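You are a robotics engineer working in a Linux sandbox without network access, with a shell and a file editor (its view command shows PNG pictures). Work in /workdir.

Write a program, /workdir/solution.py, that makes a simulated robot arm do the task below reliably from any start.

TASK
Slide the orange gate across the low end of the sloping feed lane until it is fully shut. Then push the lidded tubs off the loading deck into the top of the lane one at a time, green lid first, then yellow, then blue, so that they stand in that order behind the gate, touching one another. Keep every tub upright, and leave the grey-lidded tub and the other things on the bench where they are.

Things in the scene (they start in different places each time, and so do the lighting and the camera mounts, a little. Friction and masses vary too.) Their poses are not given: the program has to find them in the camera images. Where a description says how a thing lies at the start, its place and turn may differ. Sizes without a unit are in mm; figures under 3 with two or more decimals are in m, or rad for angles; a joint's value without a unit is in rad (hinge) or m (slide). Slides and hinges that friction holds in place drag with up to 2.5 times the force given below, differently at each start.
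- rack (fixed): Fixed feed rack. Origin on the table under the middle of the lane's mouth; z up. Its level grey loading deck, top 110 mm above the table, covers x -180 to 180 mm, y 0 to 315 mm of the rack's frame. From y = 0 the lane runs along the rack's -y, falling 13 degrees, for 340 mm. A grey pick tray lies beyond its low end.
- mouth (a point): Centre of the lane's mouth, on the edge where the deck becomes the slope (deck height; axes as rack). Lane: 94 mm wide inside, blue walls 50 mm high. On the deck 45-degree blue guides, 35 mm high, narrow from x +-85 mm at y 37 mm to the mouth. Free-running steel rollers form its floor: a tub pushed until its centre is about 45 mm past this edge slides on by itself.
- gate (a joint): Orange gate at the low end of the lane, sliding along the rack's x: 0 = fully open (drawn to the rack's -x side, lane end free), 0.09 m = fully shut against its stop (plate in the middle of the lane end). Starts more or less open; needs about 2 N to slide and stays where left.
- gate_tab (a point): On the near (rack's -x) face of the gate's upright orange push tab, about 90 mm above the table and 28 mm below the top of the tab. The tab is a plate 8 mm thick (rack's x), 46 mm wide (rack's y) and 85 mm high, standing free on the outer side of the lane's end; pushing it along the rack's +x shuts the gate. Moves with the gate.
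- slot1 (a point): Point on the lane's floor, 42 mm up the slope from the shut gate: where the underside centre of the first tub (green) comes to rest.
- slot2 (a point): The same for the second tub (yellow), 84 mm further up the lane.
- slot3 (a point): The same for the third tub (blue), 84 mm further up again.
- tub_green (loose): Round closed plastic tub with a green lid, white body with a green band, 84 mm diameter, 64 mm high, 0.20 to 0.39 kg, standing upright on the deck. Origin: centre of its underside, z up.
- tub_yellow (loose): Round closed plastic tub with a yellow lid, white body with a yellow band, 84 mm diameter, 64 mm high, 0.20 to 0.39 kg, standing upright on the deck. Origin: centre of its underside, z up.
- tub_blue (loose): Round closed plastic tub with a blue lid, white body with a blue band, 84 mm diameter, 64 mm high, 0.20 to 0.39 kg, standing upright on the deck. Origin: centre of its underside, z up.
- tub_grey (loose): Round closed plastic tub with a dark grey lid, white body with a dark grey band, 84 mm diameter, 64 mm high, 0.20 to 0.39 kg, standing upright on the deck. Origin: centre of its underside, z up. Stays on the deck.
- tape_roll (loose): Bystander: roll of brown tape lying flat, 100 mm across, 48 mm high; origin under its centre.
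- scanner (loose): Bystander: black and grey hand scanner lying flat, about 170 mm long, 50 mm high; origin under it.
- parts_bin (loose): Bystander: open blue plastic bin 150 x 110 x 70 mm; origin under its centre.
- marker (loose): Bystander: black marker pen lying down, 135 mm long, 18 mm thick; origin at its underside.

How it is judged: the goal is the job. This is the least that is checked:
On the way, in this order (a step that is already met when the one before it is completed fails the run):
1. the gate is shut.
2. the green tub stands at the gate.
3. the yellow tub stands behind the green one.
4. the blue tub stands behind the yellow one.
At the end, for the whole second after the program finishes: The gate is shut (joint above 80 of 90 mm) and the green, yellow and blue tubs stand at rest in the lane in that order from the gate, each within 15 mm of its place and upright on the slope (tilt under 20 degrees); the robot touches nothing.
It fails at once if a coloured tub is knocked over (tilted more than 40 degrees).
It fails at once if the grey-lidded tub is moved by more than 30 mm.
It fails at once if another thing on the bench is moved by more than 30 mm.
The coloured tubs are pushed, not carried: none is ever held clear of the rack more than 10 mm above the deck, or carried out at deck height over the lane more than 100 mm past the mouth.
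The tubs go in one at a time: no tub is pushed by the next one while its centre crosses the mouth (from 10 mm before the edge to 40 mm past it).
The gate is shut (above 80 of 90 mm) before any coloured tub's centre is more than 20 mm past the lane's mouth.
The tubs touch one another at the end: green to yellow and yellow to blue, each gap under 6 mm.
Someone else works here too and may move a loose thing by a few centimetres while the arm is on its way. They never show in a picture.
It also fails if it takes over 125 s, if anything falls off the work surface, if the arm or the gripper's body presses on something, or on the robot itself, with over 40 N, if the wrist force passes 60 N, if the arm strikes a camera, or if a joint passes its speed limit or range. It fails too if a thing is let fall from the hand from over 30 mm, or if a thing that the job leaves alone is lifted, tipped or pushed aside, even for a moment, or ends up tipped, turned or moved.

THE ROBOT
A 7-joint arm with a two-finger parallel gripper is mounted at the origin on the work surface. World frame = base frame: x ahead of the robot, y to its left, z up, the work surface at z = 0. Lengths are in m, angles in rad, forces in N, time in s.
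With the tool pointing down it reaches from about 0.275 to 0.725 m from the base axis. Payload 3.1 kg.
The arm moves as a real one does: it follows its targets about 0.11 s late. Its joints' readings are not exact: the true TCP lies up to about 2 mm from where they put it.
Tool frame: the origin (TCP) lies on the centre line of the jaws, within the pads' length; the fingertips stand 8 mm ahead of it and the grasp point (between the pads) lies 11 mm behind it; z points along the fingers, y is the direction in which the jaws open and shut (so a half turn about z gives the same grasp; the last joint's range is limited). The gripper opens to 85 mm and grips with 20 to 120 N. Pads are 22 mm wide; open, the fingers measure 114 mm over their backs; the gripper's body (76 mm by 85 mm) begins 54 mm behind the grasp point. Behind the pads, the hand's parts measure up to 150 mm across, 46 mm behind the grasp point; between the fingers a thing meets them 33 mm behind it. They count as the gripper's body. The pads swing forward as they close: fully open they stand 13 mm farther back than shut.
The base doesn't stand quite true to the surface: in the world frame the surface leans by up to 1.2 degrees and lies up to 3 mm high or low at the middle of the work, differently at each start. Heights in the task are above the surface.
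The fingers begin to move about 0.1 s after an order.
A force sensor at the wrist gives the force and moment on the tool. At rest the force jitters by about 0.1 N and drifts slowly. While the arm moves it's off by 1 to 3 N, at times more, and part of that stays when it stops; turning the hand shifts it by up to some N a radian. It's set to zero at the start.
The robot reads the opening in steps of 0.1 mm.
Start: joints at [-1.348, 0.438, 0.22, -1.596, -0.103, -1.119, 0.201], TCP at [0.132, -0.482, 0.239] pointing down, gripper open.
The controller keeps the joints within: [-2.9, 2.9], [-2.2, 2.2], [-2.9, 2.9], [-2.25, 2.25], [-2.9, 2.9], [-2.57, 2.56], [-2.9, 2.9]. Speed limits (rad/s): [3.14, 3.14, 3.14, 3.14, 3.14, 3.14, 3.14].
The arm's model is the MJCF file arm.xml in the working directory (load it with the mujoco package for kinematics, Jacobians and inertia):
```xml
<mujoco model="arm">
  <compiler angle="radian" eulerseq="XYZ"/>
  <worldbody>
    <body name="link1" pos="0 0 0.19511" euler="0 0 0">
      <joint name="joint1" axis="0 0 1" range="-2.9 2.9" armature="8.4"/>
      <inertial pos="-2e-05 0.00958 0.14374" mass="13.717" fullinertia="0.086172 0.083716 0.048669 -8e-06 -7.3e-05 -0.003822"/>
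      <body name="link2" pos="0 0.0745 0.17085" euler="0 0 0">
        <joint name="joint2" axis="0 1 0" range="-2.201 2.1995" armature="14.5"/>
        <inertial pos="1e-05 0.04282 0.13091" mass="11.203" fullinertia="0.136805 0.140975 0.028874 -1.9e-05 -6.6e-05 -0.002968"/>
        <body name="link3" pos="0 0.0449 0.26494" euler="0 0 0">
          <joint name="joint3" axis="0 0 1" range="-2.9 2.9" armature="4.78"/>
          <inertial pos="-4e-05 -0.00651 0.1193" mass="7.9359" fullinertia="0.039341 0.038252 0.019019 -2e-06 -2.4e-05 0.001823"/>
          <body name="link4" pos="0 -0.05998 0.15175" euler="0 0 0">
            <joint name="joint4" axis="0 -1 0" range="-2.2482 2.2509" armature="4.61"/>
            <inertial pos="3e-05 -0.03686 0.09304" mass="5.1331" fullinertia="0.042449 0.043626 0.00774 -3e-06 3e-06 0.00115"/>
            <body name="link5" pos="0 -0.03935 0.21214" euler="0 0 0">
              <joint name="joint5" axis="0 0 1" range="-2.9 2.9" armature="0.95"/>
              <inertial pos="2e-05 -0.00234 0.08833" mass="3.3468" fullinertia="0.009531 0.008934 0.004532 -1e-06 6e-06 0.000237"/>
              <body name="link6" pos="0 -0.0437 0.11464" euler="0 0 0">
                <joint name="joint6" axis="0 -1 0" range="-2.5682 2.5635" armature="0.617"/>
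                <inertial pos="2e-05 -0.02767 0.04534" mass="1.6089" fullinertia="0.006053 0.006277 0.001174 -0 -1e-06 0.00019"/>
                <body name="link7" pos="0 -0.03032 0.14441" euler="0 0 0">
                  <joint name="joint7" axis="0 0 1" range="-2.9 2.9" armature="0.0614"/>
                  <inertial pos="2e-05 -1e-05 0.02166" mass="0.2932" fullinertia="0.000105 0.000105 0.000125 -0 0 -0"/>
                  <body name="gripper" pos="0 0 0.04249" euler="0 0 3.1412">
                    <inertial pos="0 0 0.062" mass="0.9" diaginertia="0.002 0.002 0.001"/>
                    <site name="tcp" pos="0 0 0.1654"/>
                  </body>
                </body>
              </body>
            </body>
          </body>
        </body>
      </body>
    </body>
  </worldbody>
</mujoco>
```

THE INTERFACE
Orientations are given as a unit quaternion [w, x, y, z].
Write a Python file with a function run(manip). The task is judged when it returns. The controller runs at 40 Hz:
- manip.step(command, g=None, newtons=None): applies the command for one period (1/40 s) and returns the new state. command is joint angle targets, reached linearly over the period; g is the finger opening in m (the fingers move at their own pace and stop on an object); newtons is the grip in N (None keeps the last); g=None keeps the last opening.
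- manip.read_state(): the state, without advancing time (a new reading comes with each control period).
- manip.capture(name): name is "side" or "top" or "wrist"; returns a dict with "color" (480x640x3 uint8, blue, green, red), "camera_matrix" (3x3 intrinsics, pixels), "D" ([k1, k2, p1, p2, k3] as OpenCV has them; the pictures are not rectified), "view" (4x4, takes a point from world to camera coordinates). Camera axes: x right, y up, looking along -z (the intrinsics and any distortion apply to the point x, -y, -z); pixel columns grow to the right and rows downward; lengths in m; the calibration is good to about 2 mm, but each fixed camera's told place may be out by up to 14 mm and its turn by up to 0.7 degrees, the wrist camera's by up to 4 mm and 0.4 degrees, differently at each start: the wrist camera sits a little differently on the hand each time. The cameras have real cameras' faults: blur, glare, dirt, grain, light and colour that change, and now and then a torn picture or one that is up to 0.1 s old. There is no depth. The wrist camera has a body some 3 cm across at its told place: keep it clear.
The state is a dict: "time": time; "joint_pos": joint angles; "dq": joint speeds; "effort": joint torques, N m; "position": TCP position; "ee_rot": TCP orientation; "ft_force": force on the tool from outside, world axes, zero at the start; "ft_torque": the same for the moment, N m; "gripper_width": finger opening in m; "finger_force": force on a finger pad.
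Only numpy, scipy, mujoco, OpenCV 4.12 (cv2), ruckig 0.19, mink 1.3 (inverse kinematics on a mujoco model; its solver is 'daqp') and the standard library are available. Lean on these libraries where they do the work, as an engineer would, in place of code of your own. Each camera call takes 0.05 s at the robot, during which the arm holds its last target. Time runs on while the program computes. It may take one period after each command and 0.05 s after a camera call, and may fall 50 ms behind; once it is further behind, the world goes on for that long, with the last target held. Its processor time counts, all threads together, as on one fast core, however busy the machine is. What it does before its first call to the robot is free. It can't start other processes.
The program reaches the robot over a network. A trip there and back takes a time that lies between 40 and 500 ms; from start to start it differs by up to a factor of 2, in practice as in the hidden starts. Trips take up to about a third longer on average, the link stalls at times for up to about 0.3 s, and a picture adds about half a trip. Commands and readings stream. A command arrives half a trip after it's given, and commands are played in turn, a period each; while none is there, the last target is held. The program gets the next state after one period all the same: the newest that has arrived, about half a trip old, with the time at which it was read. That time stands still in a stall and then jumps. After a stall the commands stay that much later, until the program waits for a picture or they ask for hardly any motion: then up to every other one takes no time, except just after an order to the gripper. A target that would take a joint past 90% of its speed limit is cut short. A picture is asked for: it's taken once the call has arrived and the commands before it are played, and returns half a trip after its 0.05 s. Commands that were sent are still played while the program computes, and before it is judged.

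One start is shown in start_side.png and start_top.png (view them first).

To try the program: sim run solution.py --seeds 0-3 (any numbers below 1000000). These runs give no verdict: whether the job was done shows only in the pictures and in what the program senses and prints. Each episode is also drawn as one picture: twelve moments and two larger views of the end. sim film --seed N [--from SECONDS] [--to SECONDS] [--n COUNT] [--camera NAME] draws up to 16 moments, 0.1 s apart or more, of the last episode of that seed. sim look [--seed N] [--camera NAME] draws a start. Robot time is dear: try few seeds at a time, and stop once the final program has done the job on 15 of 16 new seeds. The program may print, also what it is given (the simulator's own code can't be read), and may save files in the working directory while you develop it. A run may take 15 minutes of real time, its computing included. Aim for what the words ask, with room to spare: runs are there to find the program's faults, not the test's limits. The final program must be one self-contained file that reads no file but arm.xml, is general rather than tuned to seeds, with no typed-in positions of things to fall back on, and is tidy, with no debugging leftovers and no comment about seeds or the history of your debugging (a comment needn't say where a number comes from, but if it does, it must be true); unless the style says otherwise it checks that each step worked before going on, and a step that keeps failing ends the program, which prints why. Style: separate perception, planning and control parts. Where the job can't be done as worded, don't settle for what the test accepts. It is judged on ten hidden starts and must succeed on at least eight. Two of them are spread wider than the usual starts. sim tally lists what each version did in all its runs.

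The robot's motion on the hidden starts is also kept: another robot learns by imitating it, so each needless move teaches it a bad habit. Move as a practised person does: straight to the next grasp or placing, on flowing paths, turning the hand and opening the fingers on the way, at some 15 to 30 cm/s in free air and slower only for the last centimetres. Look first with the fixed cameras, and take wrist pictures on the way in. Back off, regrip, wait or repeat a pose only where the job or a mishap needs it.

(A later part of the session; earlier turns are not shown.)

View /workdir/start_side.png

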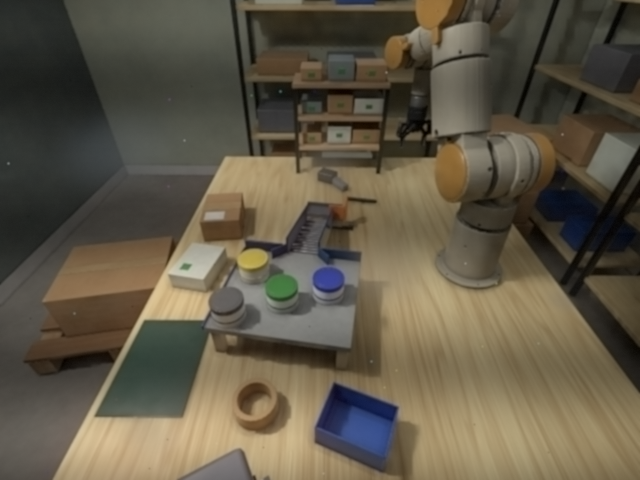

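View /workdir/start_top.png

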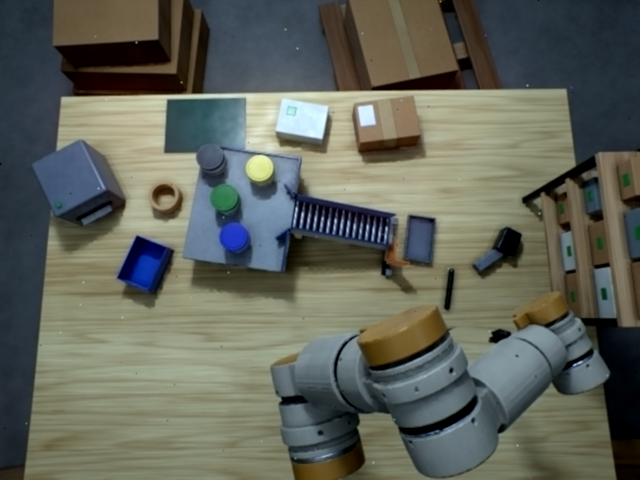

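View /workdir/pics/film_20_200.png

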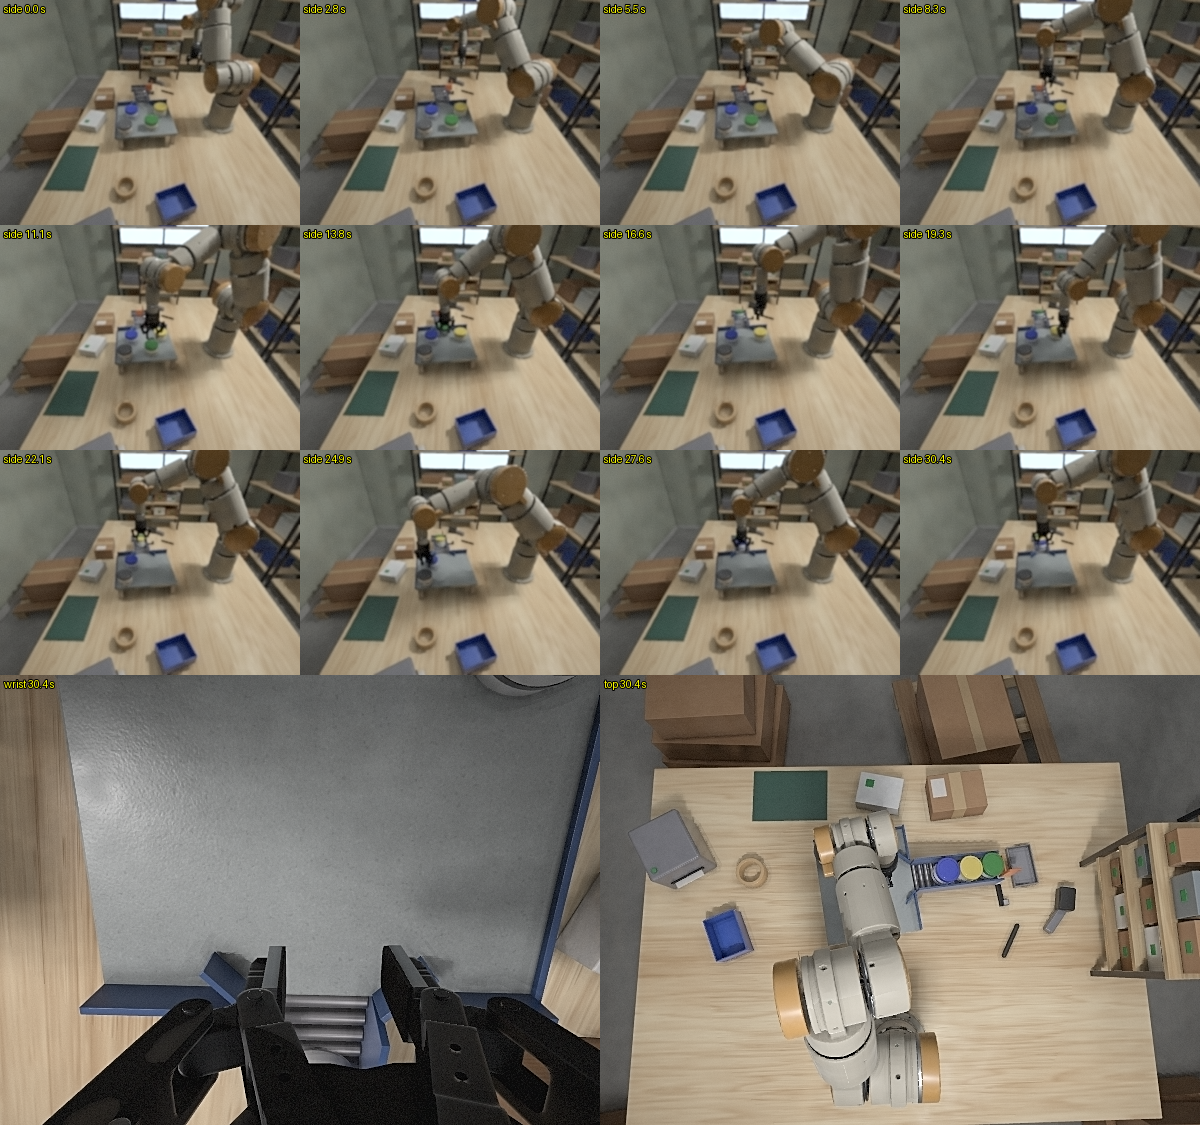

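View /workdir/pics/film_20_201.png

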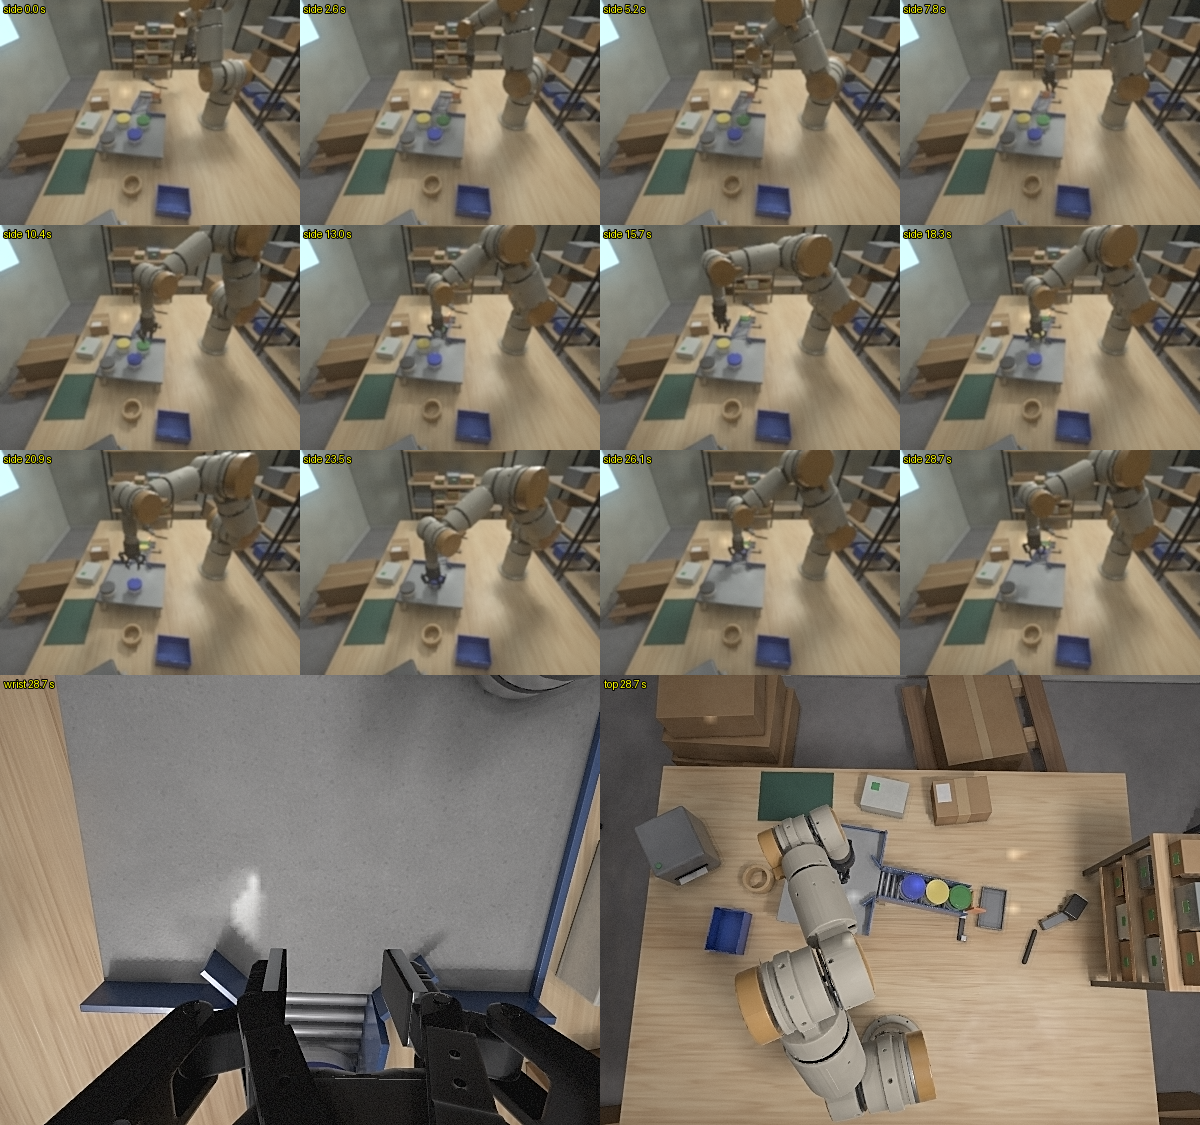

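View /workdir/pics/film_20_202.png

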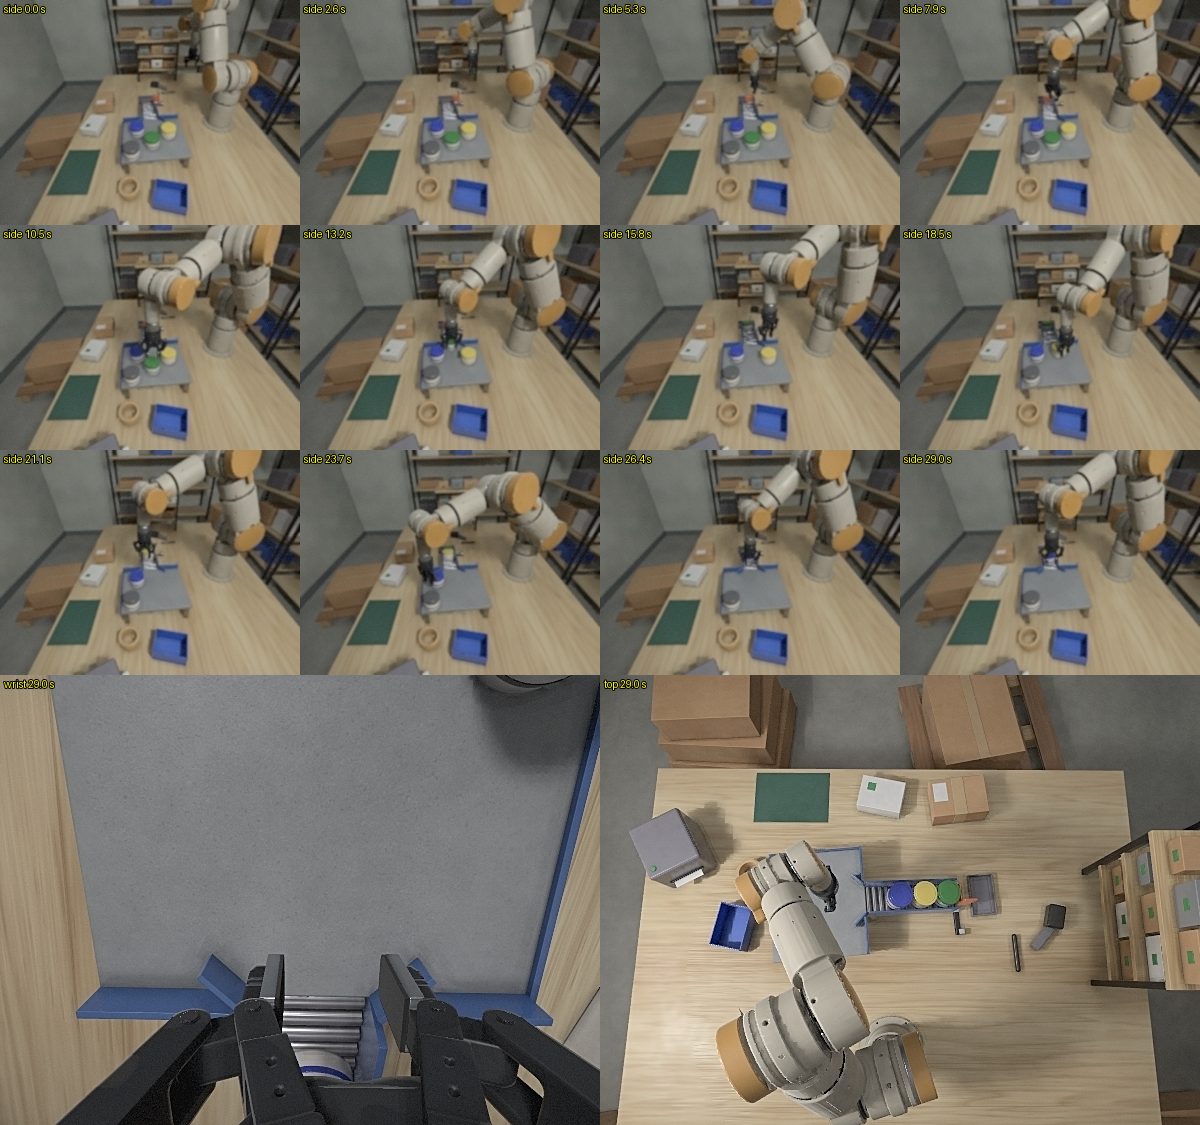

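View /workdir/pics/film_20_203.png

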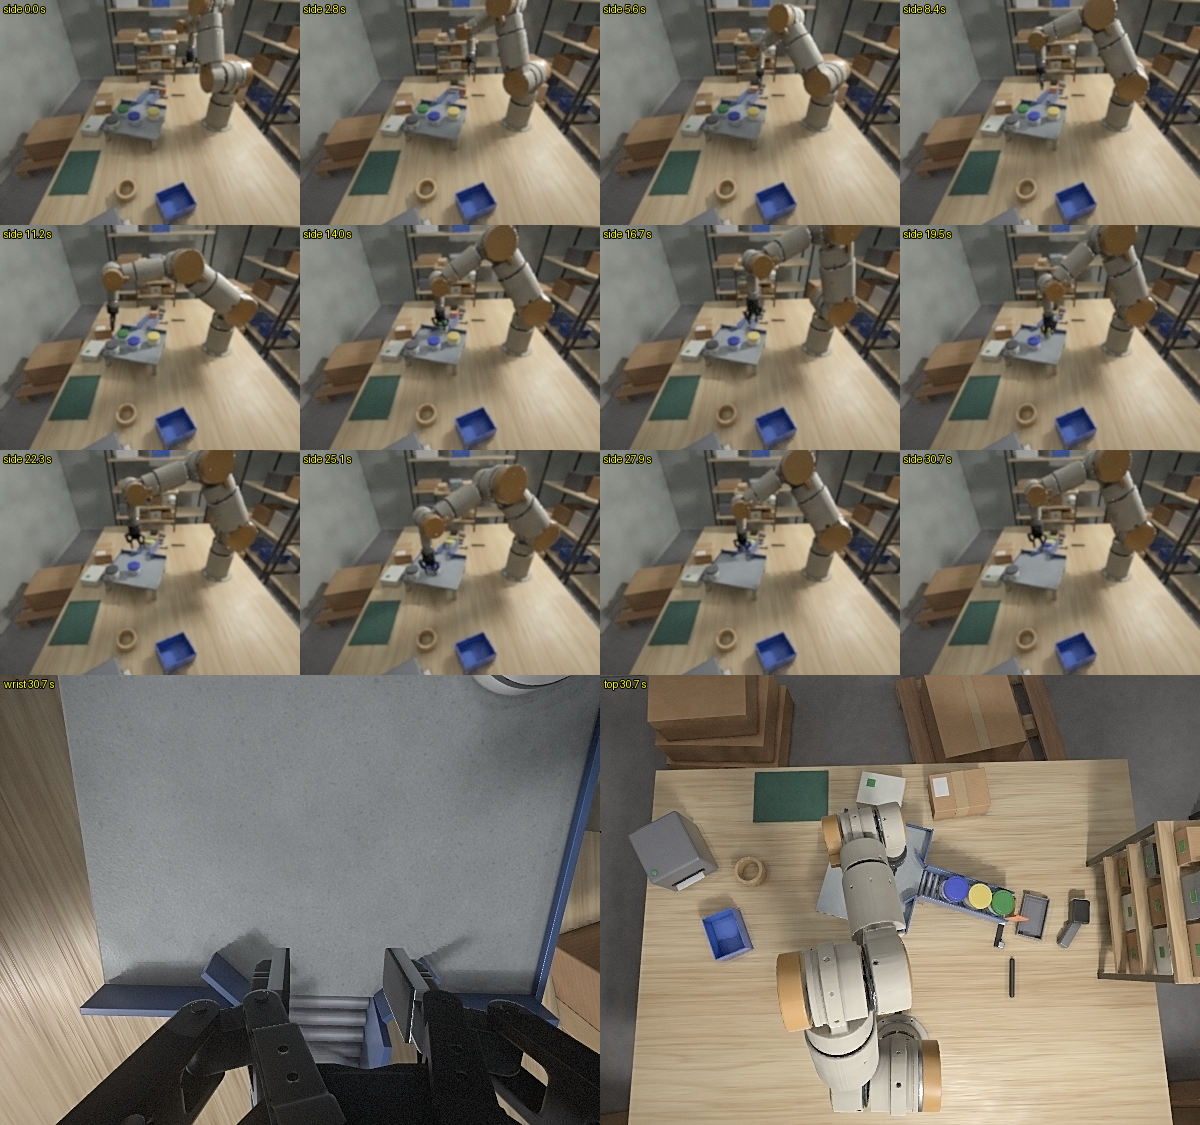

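```bash
cd /workdir && sim run solution.py --seeds 204-207; sim tally | tail -2
```

```text
seed 204: ran (28.6 s, 0.21 s of it while the program computed)
  peaks (forces smoothed over 0.04 s; joint_speed as a share of its limit): {'wrist_N': 16.0, 'joint_speed': 0.49}
  printed:
    The gate is against its stop.
    Pushing the green tub into the lane.
    Pushing the yellow tub into the lane.
    Pushing the blue tub into the lane.
    Done: the gate is shut and the green, yellow and blue tubs stand behind it.
seed 205: ran (30.21 s, 0.18 s of it while the program computed)
  peaks (forces smoothed over 0.04 s; joint_speed as a share of its limit): {'wrist_N': 22.58, 'joint_speed': 0.5}
  printed:
    The gate is against its stop.
    Pushing the green tub into the lane.
    Pushing the yellow tub into the lane.
    Pushing the blue tub into the lane.
    Done: the gate is shut and the green, yellow and blue tubs stand behind it.
seed 206: ran (29.31 s, 0.27 s of it while the program computed)
  peaks (forces smoothed over 0.04 s; joint_speed as a share of its limit): {'wrist_N': 20.11, 'joint_speed': 0.47}
  printed:
    The gate is against its stop.
    Pushing the green tub into the lane.
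    Pushing the yellow tub into the lane.
    Pushing the blue tub into the lane.
    Done: the gate is shut and the green, yellow and blue tubs stand behind it.
seed 207: ran (28.64 s, 0.22 s of it while the program computed)
  peaks (forces smoothed over 0.04 s; joint_speed as a share of its limit): {'wrist_N': 19.91, 'joint_speed': 0.51}
  printed:
    The gate is against its stop.
    Pushing the green tub into the lane.
    Pushing the yellow tub into the lane.
    Pushing the blue tub into the lane.
    Done: the gate is shut and the green, yellow and blue tubs stand behind it.
seed 204 drawn, picture: /workdir/pics/film_24_204.png
seed 205 drawn, picture: /workdir/pics/film_24_205.png
seed 206 drawn, picture: /workdir/pics/film_24_206.png
seed 207 drawn, picture: /workdir/pics/film_24_207.png
4 run
version 7, mishap.py: 1 runs, on seeds 4; peak wrist force 16 N, highest fall 0 mm, largest shift of a thing to be left alone 0 mm
version 8, solution.py as it stands: 8 runs, on seeds 200-207; peak wrist force 24 N, highest fall 1 mm, largest shift of a thing to be left alone 0 mm
```

View /workdir/pics/film_24_204.png

View /workdir/pics/film_24_205.png

View /workdir/pics/film_24_206.png

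View /workdir/pics/film_24_207.png

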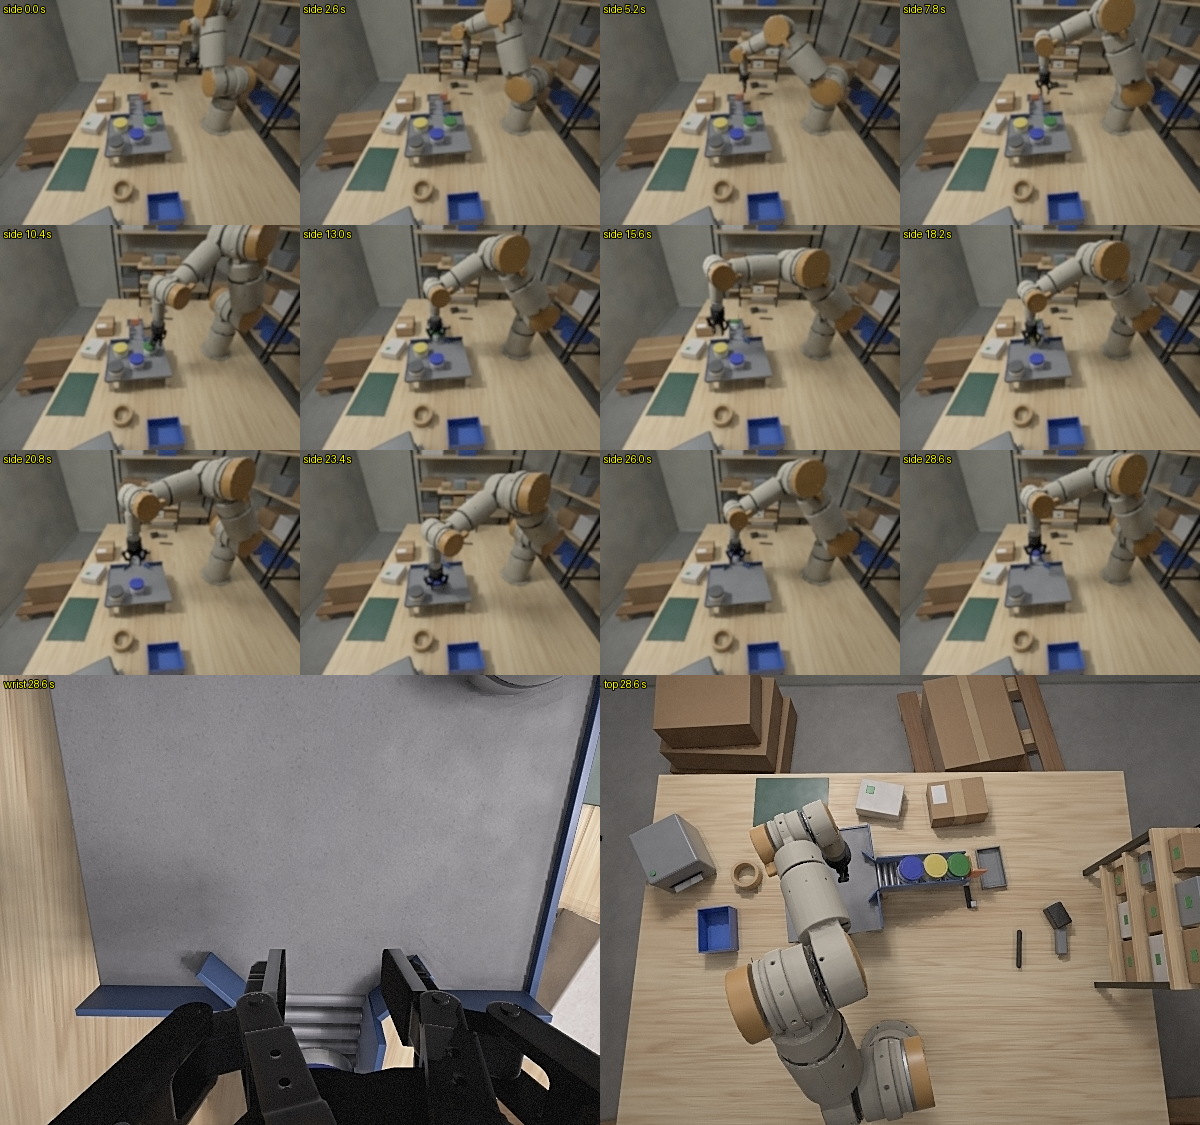

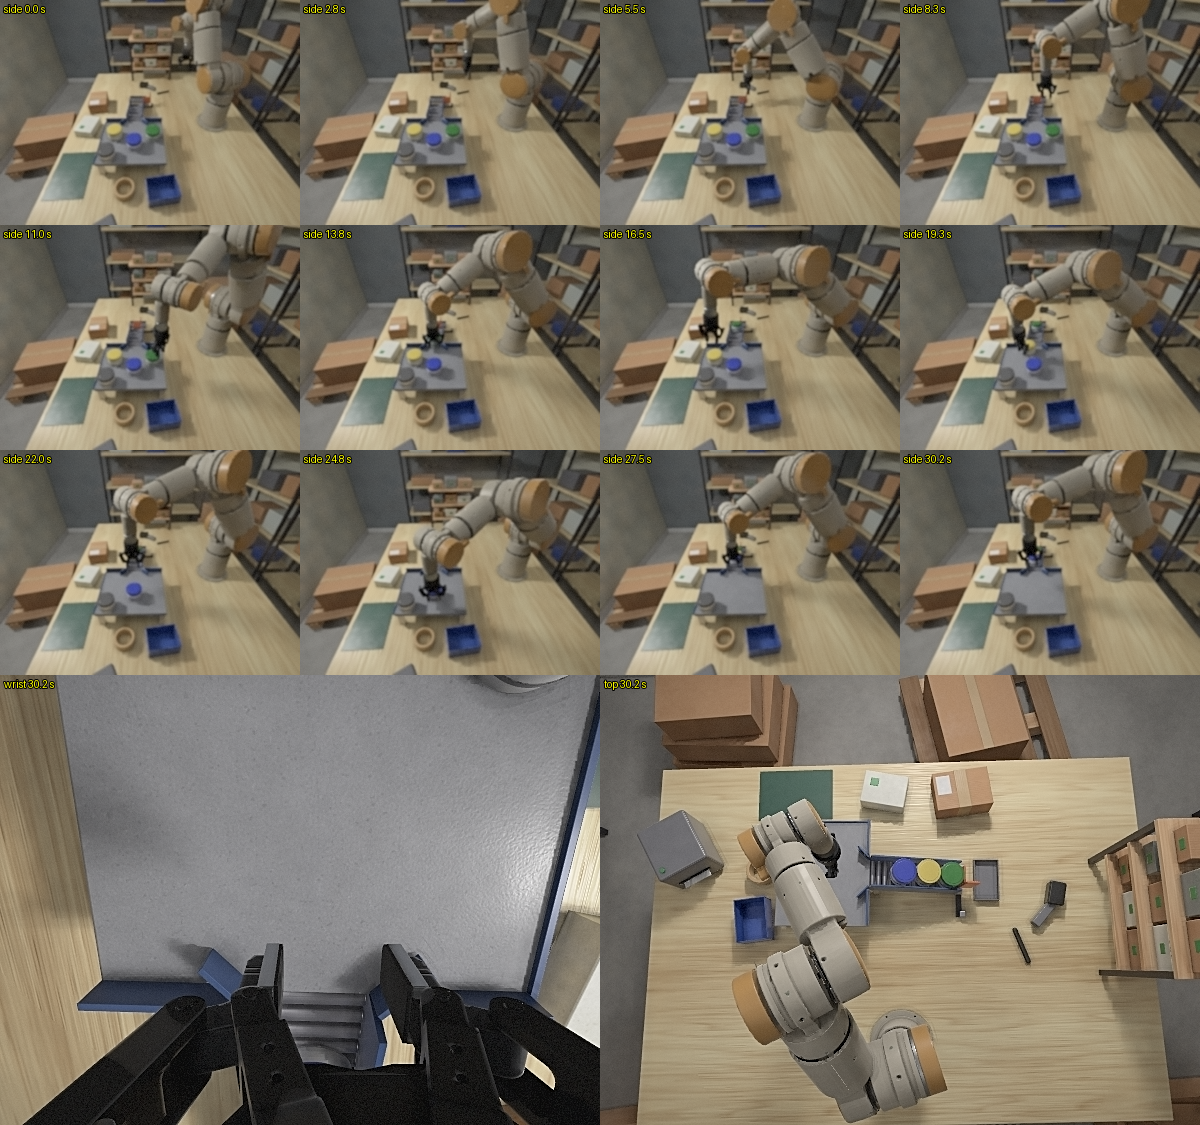

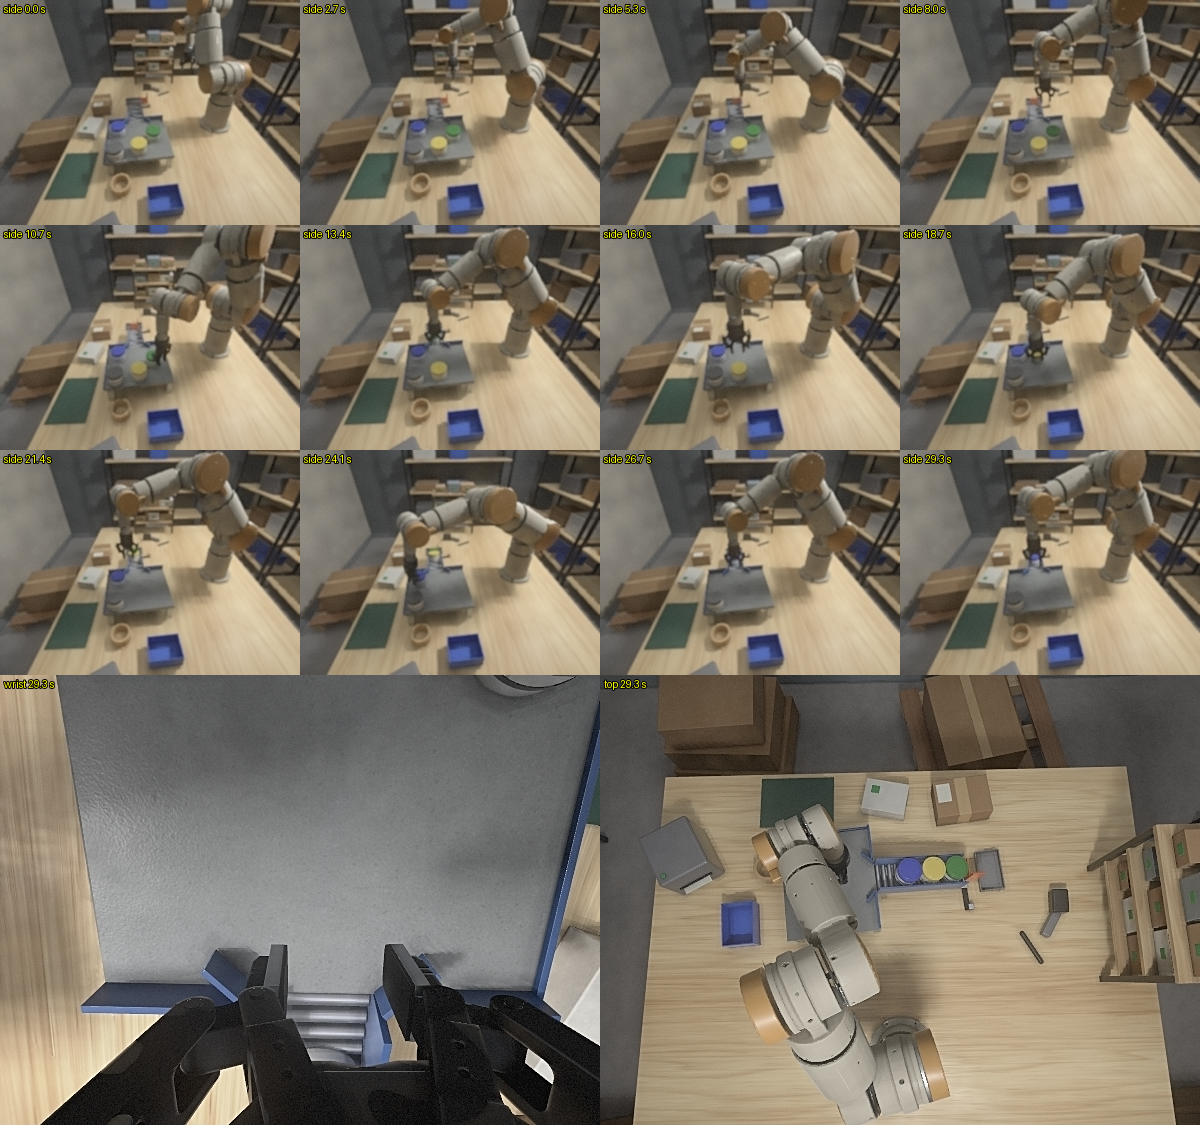

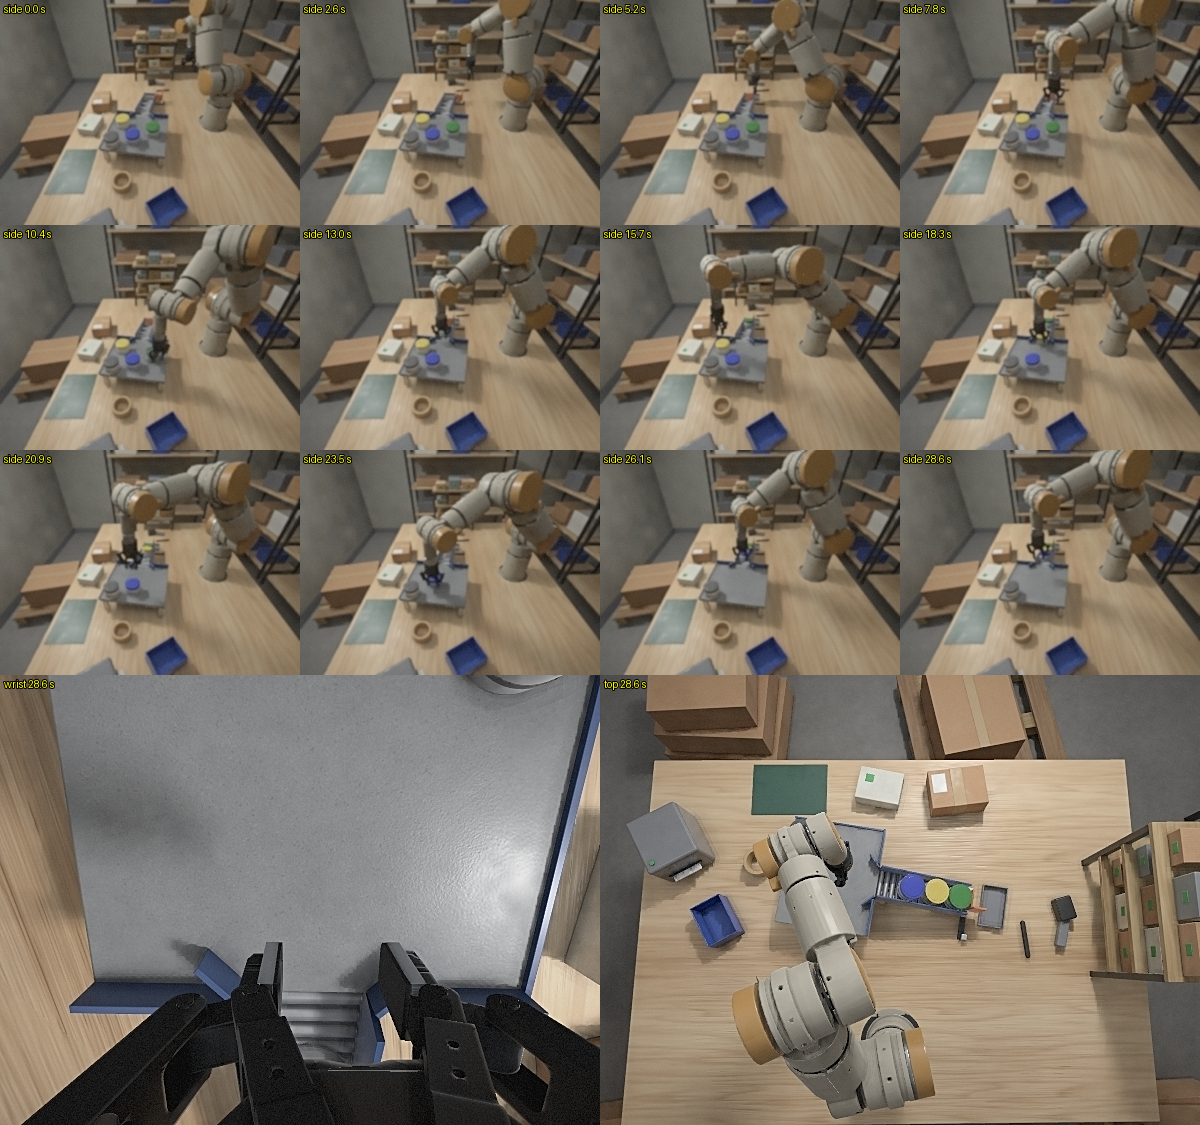

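```bash
cd /workdir && sim run solution.py --seeds 208-211; sim tally | tail -1
```

```text
seed 208: ran (29.03 s, 0.23 s of it while the program computed)
  peaks (forces smoothed over 0.04 s; joint_speed as a share of its limit): {'wrist_N': 27.57, 'joint_speed': 0.54}
  printed:
    The gate is against its stop.
    Pushing the green tub into the lane.
    Pushing the yellow tub into the lane.
    Pushing the blue tub into the lane.
    Done: the gate is shut and the green, yellow and blue tubs stand behind it.
seed 209: ran (29.63 s, 0.26 s of it while the program computed)
  peaks (forces smoothed over 0.04 s; joint_speed as a share of its limit): {'wrist_N': 22.61, 'joint_speed': 0.62}
  printed:
    The gate is against its stop.
    Pushing the green tub into the lane.
    Pushing the yellow tub into the lane.
    Pushing the blue tub into the lane.
    Done: the gate is shut and the green, yellow and blue tubs stand behind it.
seed 210: ran (27.93 s, 0.21 s of it while the program computed)
  peaks (forces smoothed over 0.04 s; joint_speed as a share of its limit): {'wrist_N': 25.72, 'joint_speed': 0.45}
  printed:
    The gate is against its stop.
    Pushing the green tub into the lane.
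    Pushing the yellow tub into the lane.
    Pushing the blue tub into the lane.
    Done: the gate is shut and the green, yellow and blue tubs stand behind it.
seed 211: ran (30.49 s, 0.16 s of it while the program computed)
  peaks (forces smoothed over 0.04 s; joint_speed as a share of its limit): {'wrist_N': 24.24, 'joint_speed': 0.5}
  printed:
    The gate is against its stop.
    Pushing the green tub into the lane.
    Pushing the yellow tub into the lane.
    Pushing the blue tub into the lane.
    Done: the gate is shut and the green, yellow and blue tubs stand behind it.
seed 208 drawn, picture: /workdir/pics/film_28_208.png
seed 209 drawn, picture: /workdir/pics/film_28_209.png
seed 210 drawn, picture: /workdir/pics/film_28_210.png
seed 211 drawn, picture: /workdir/pics/film_28_211.png
4 run
version 8, solution.py as it stands: 12 runs, on seeds 200-211; peak wrist force 28 N, highest fall 1 mm, largest shift of a thing to be left alone 0 mm
```

View /workdir/pics/film_28_208.png

View /workdir/pics/film_28_209.png

View /workdir/pics/film_28_210.png

View /workdir/pics/film_28_211.png

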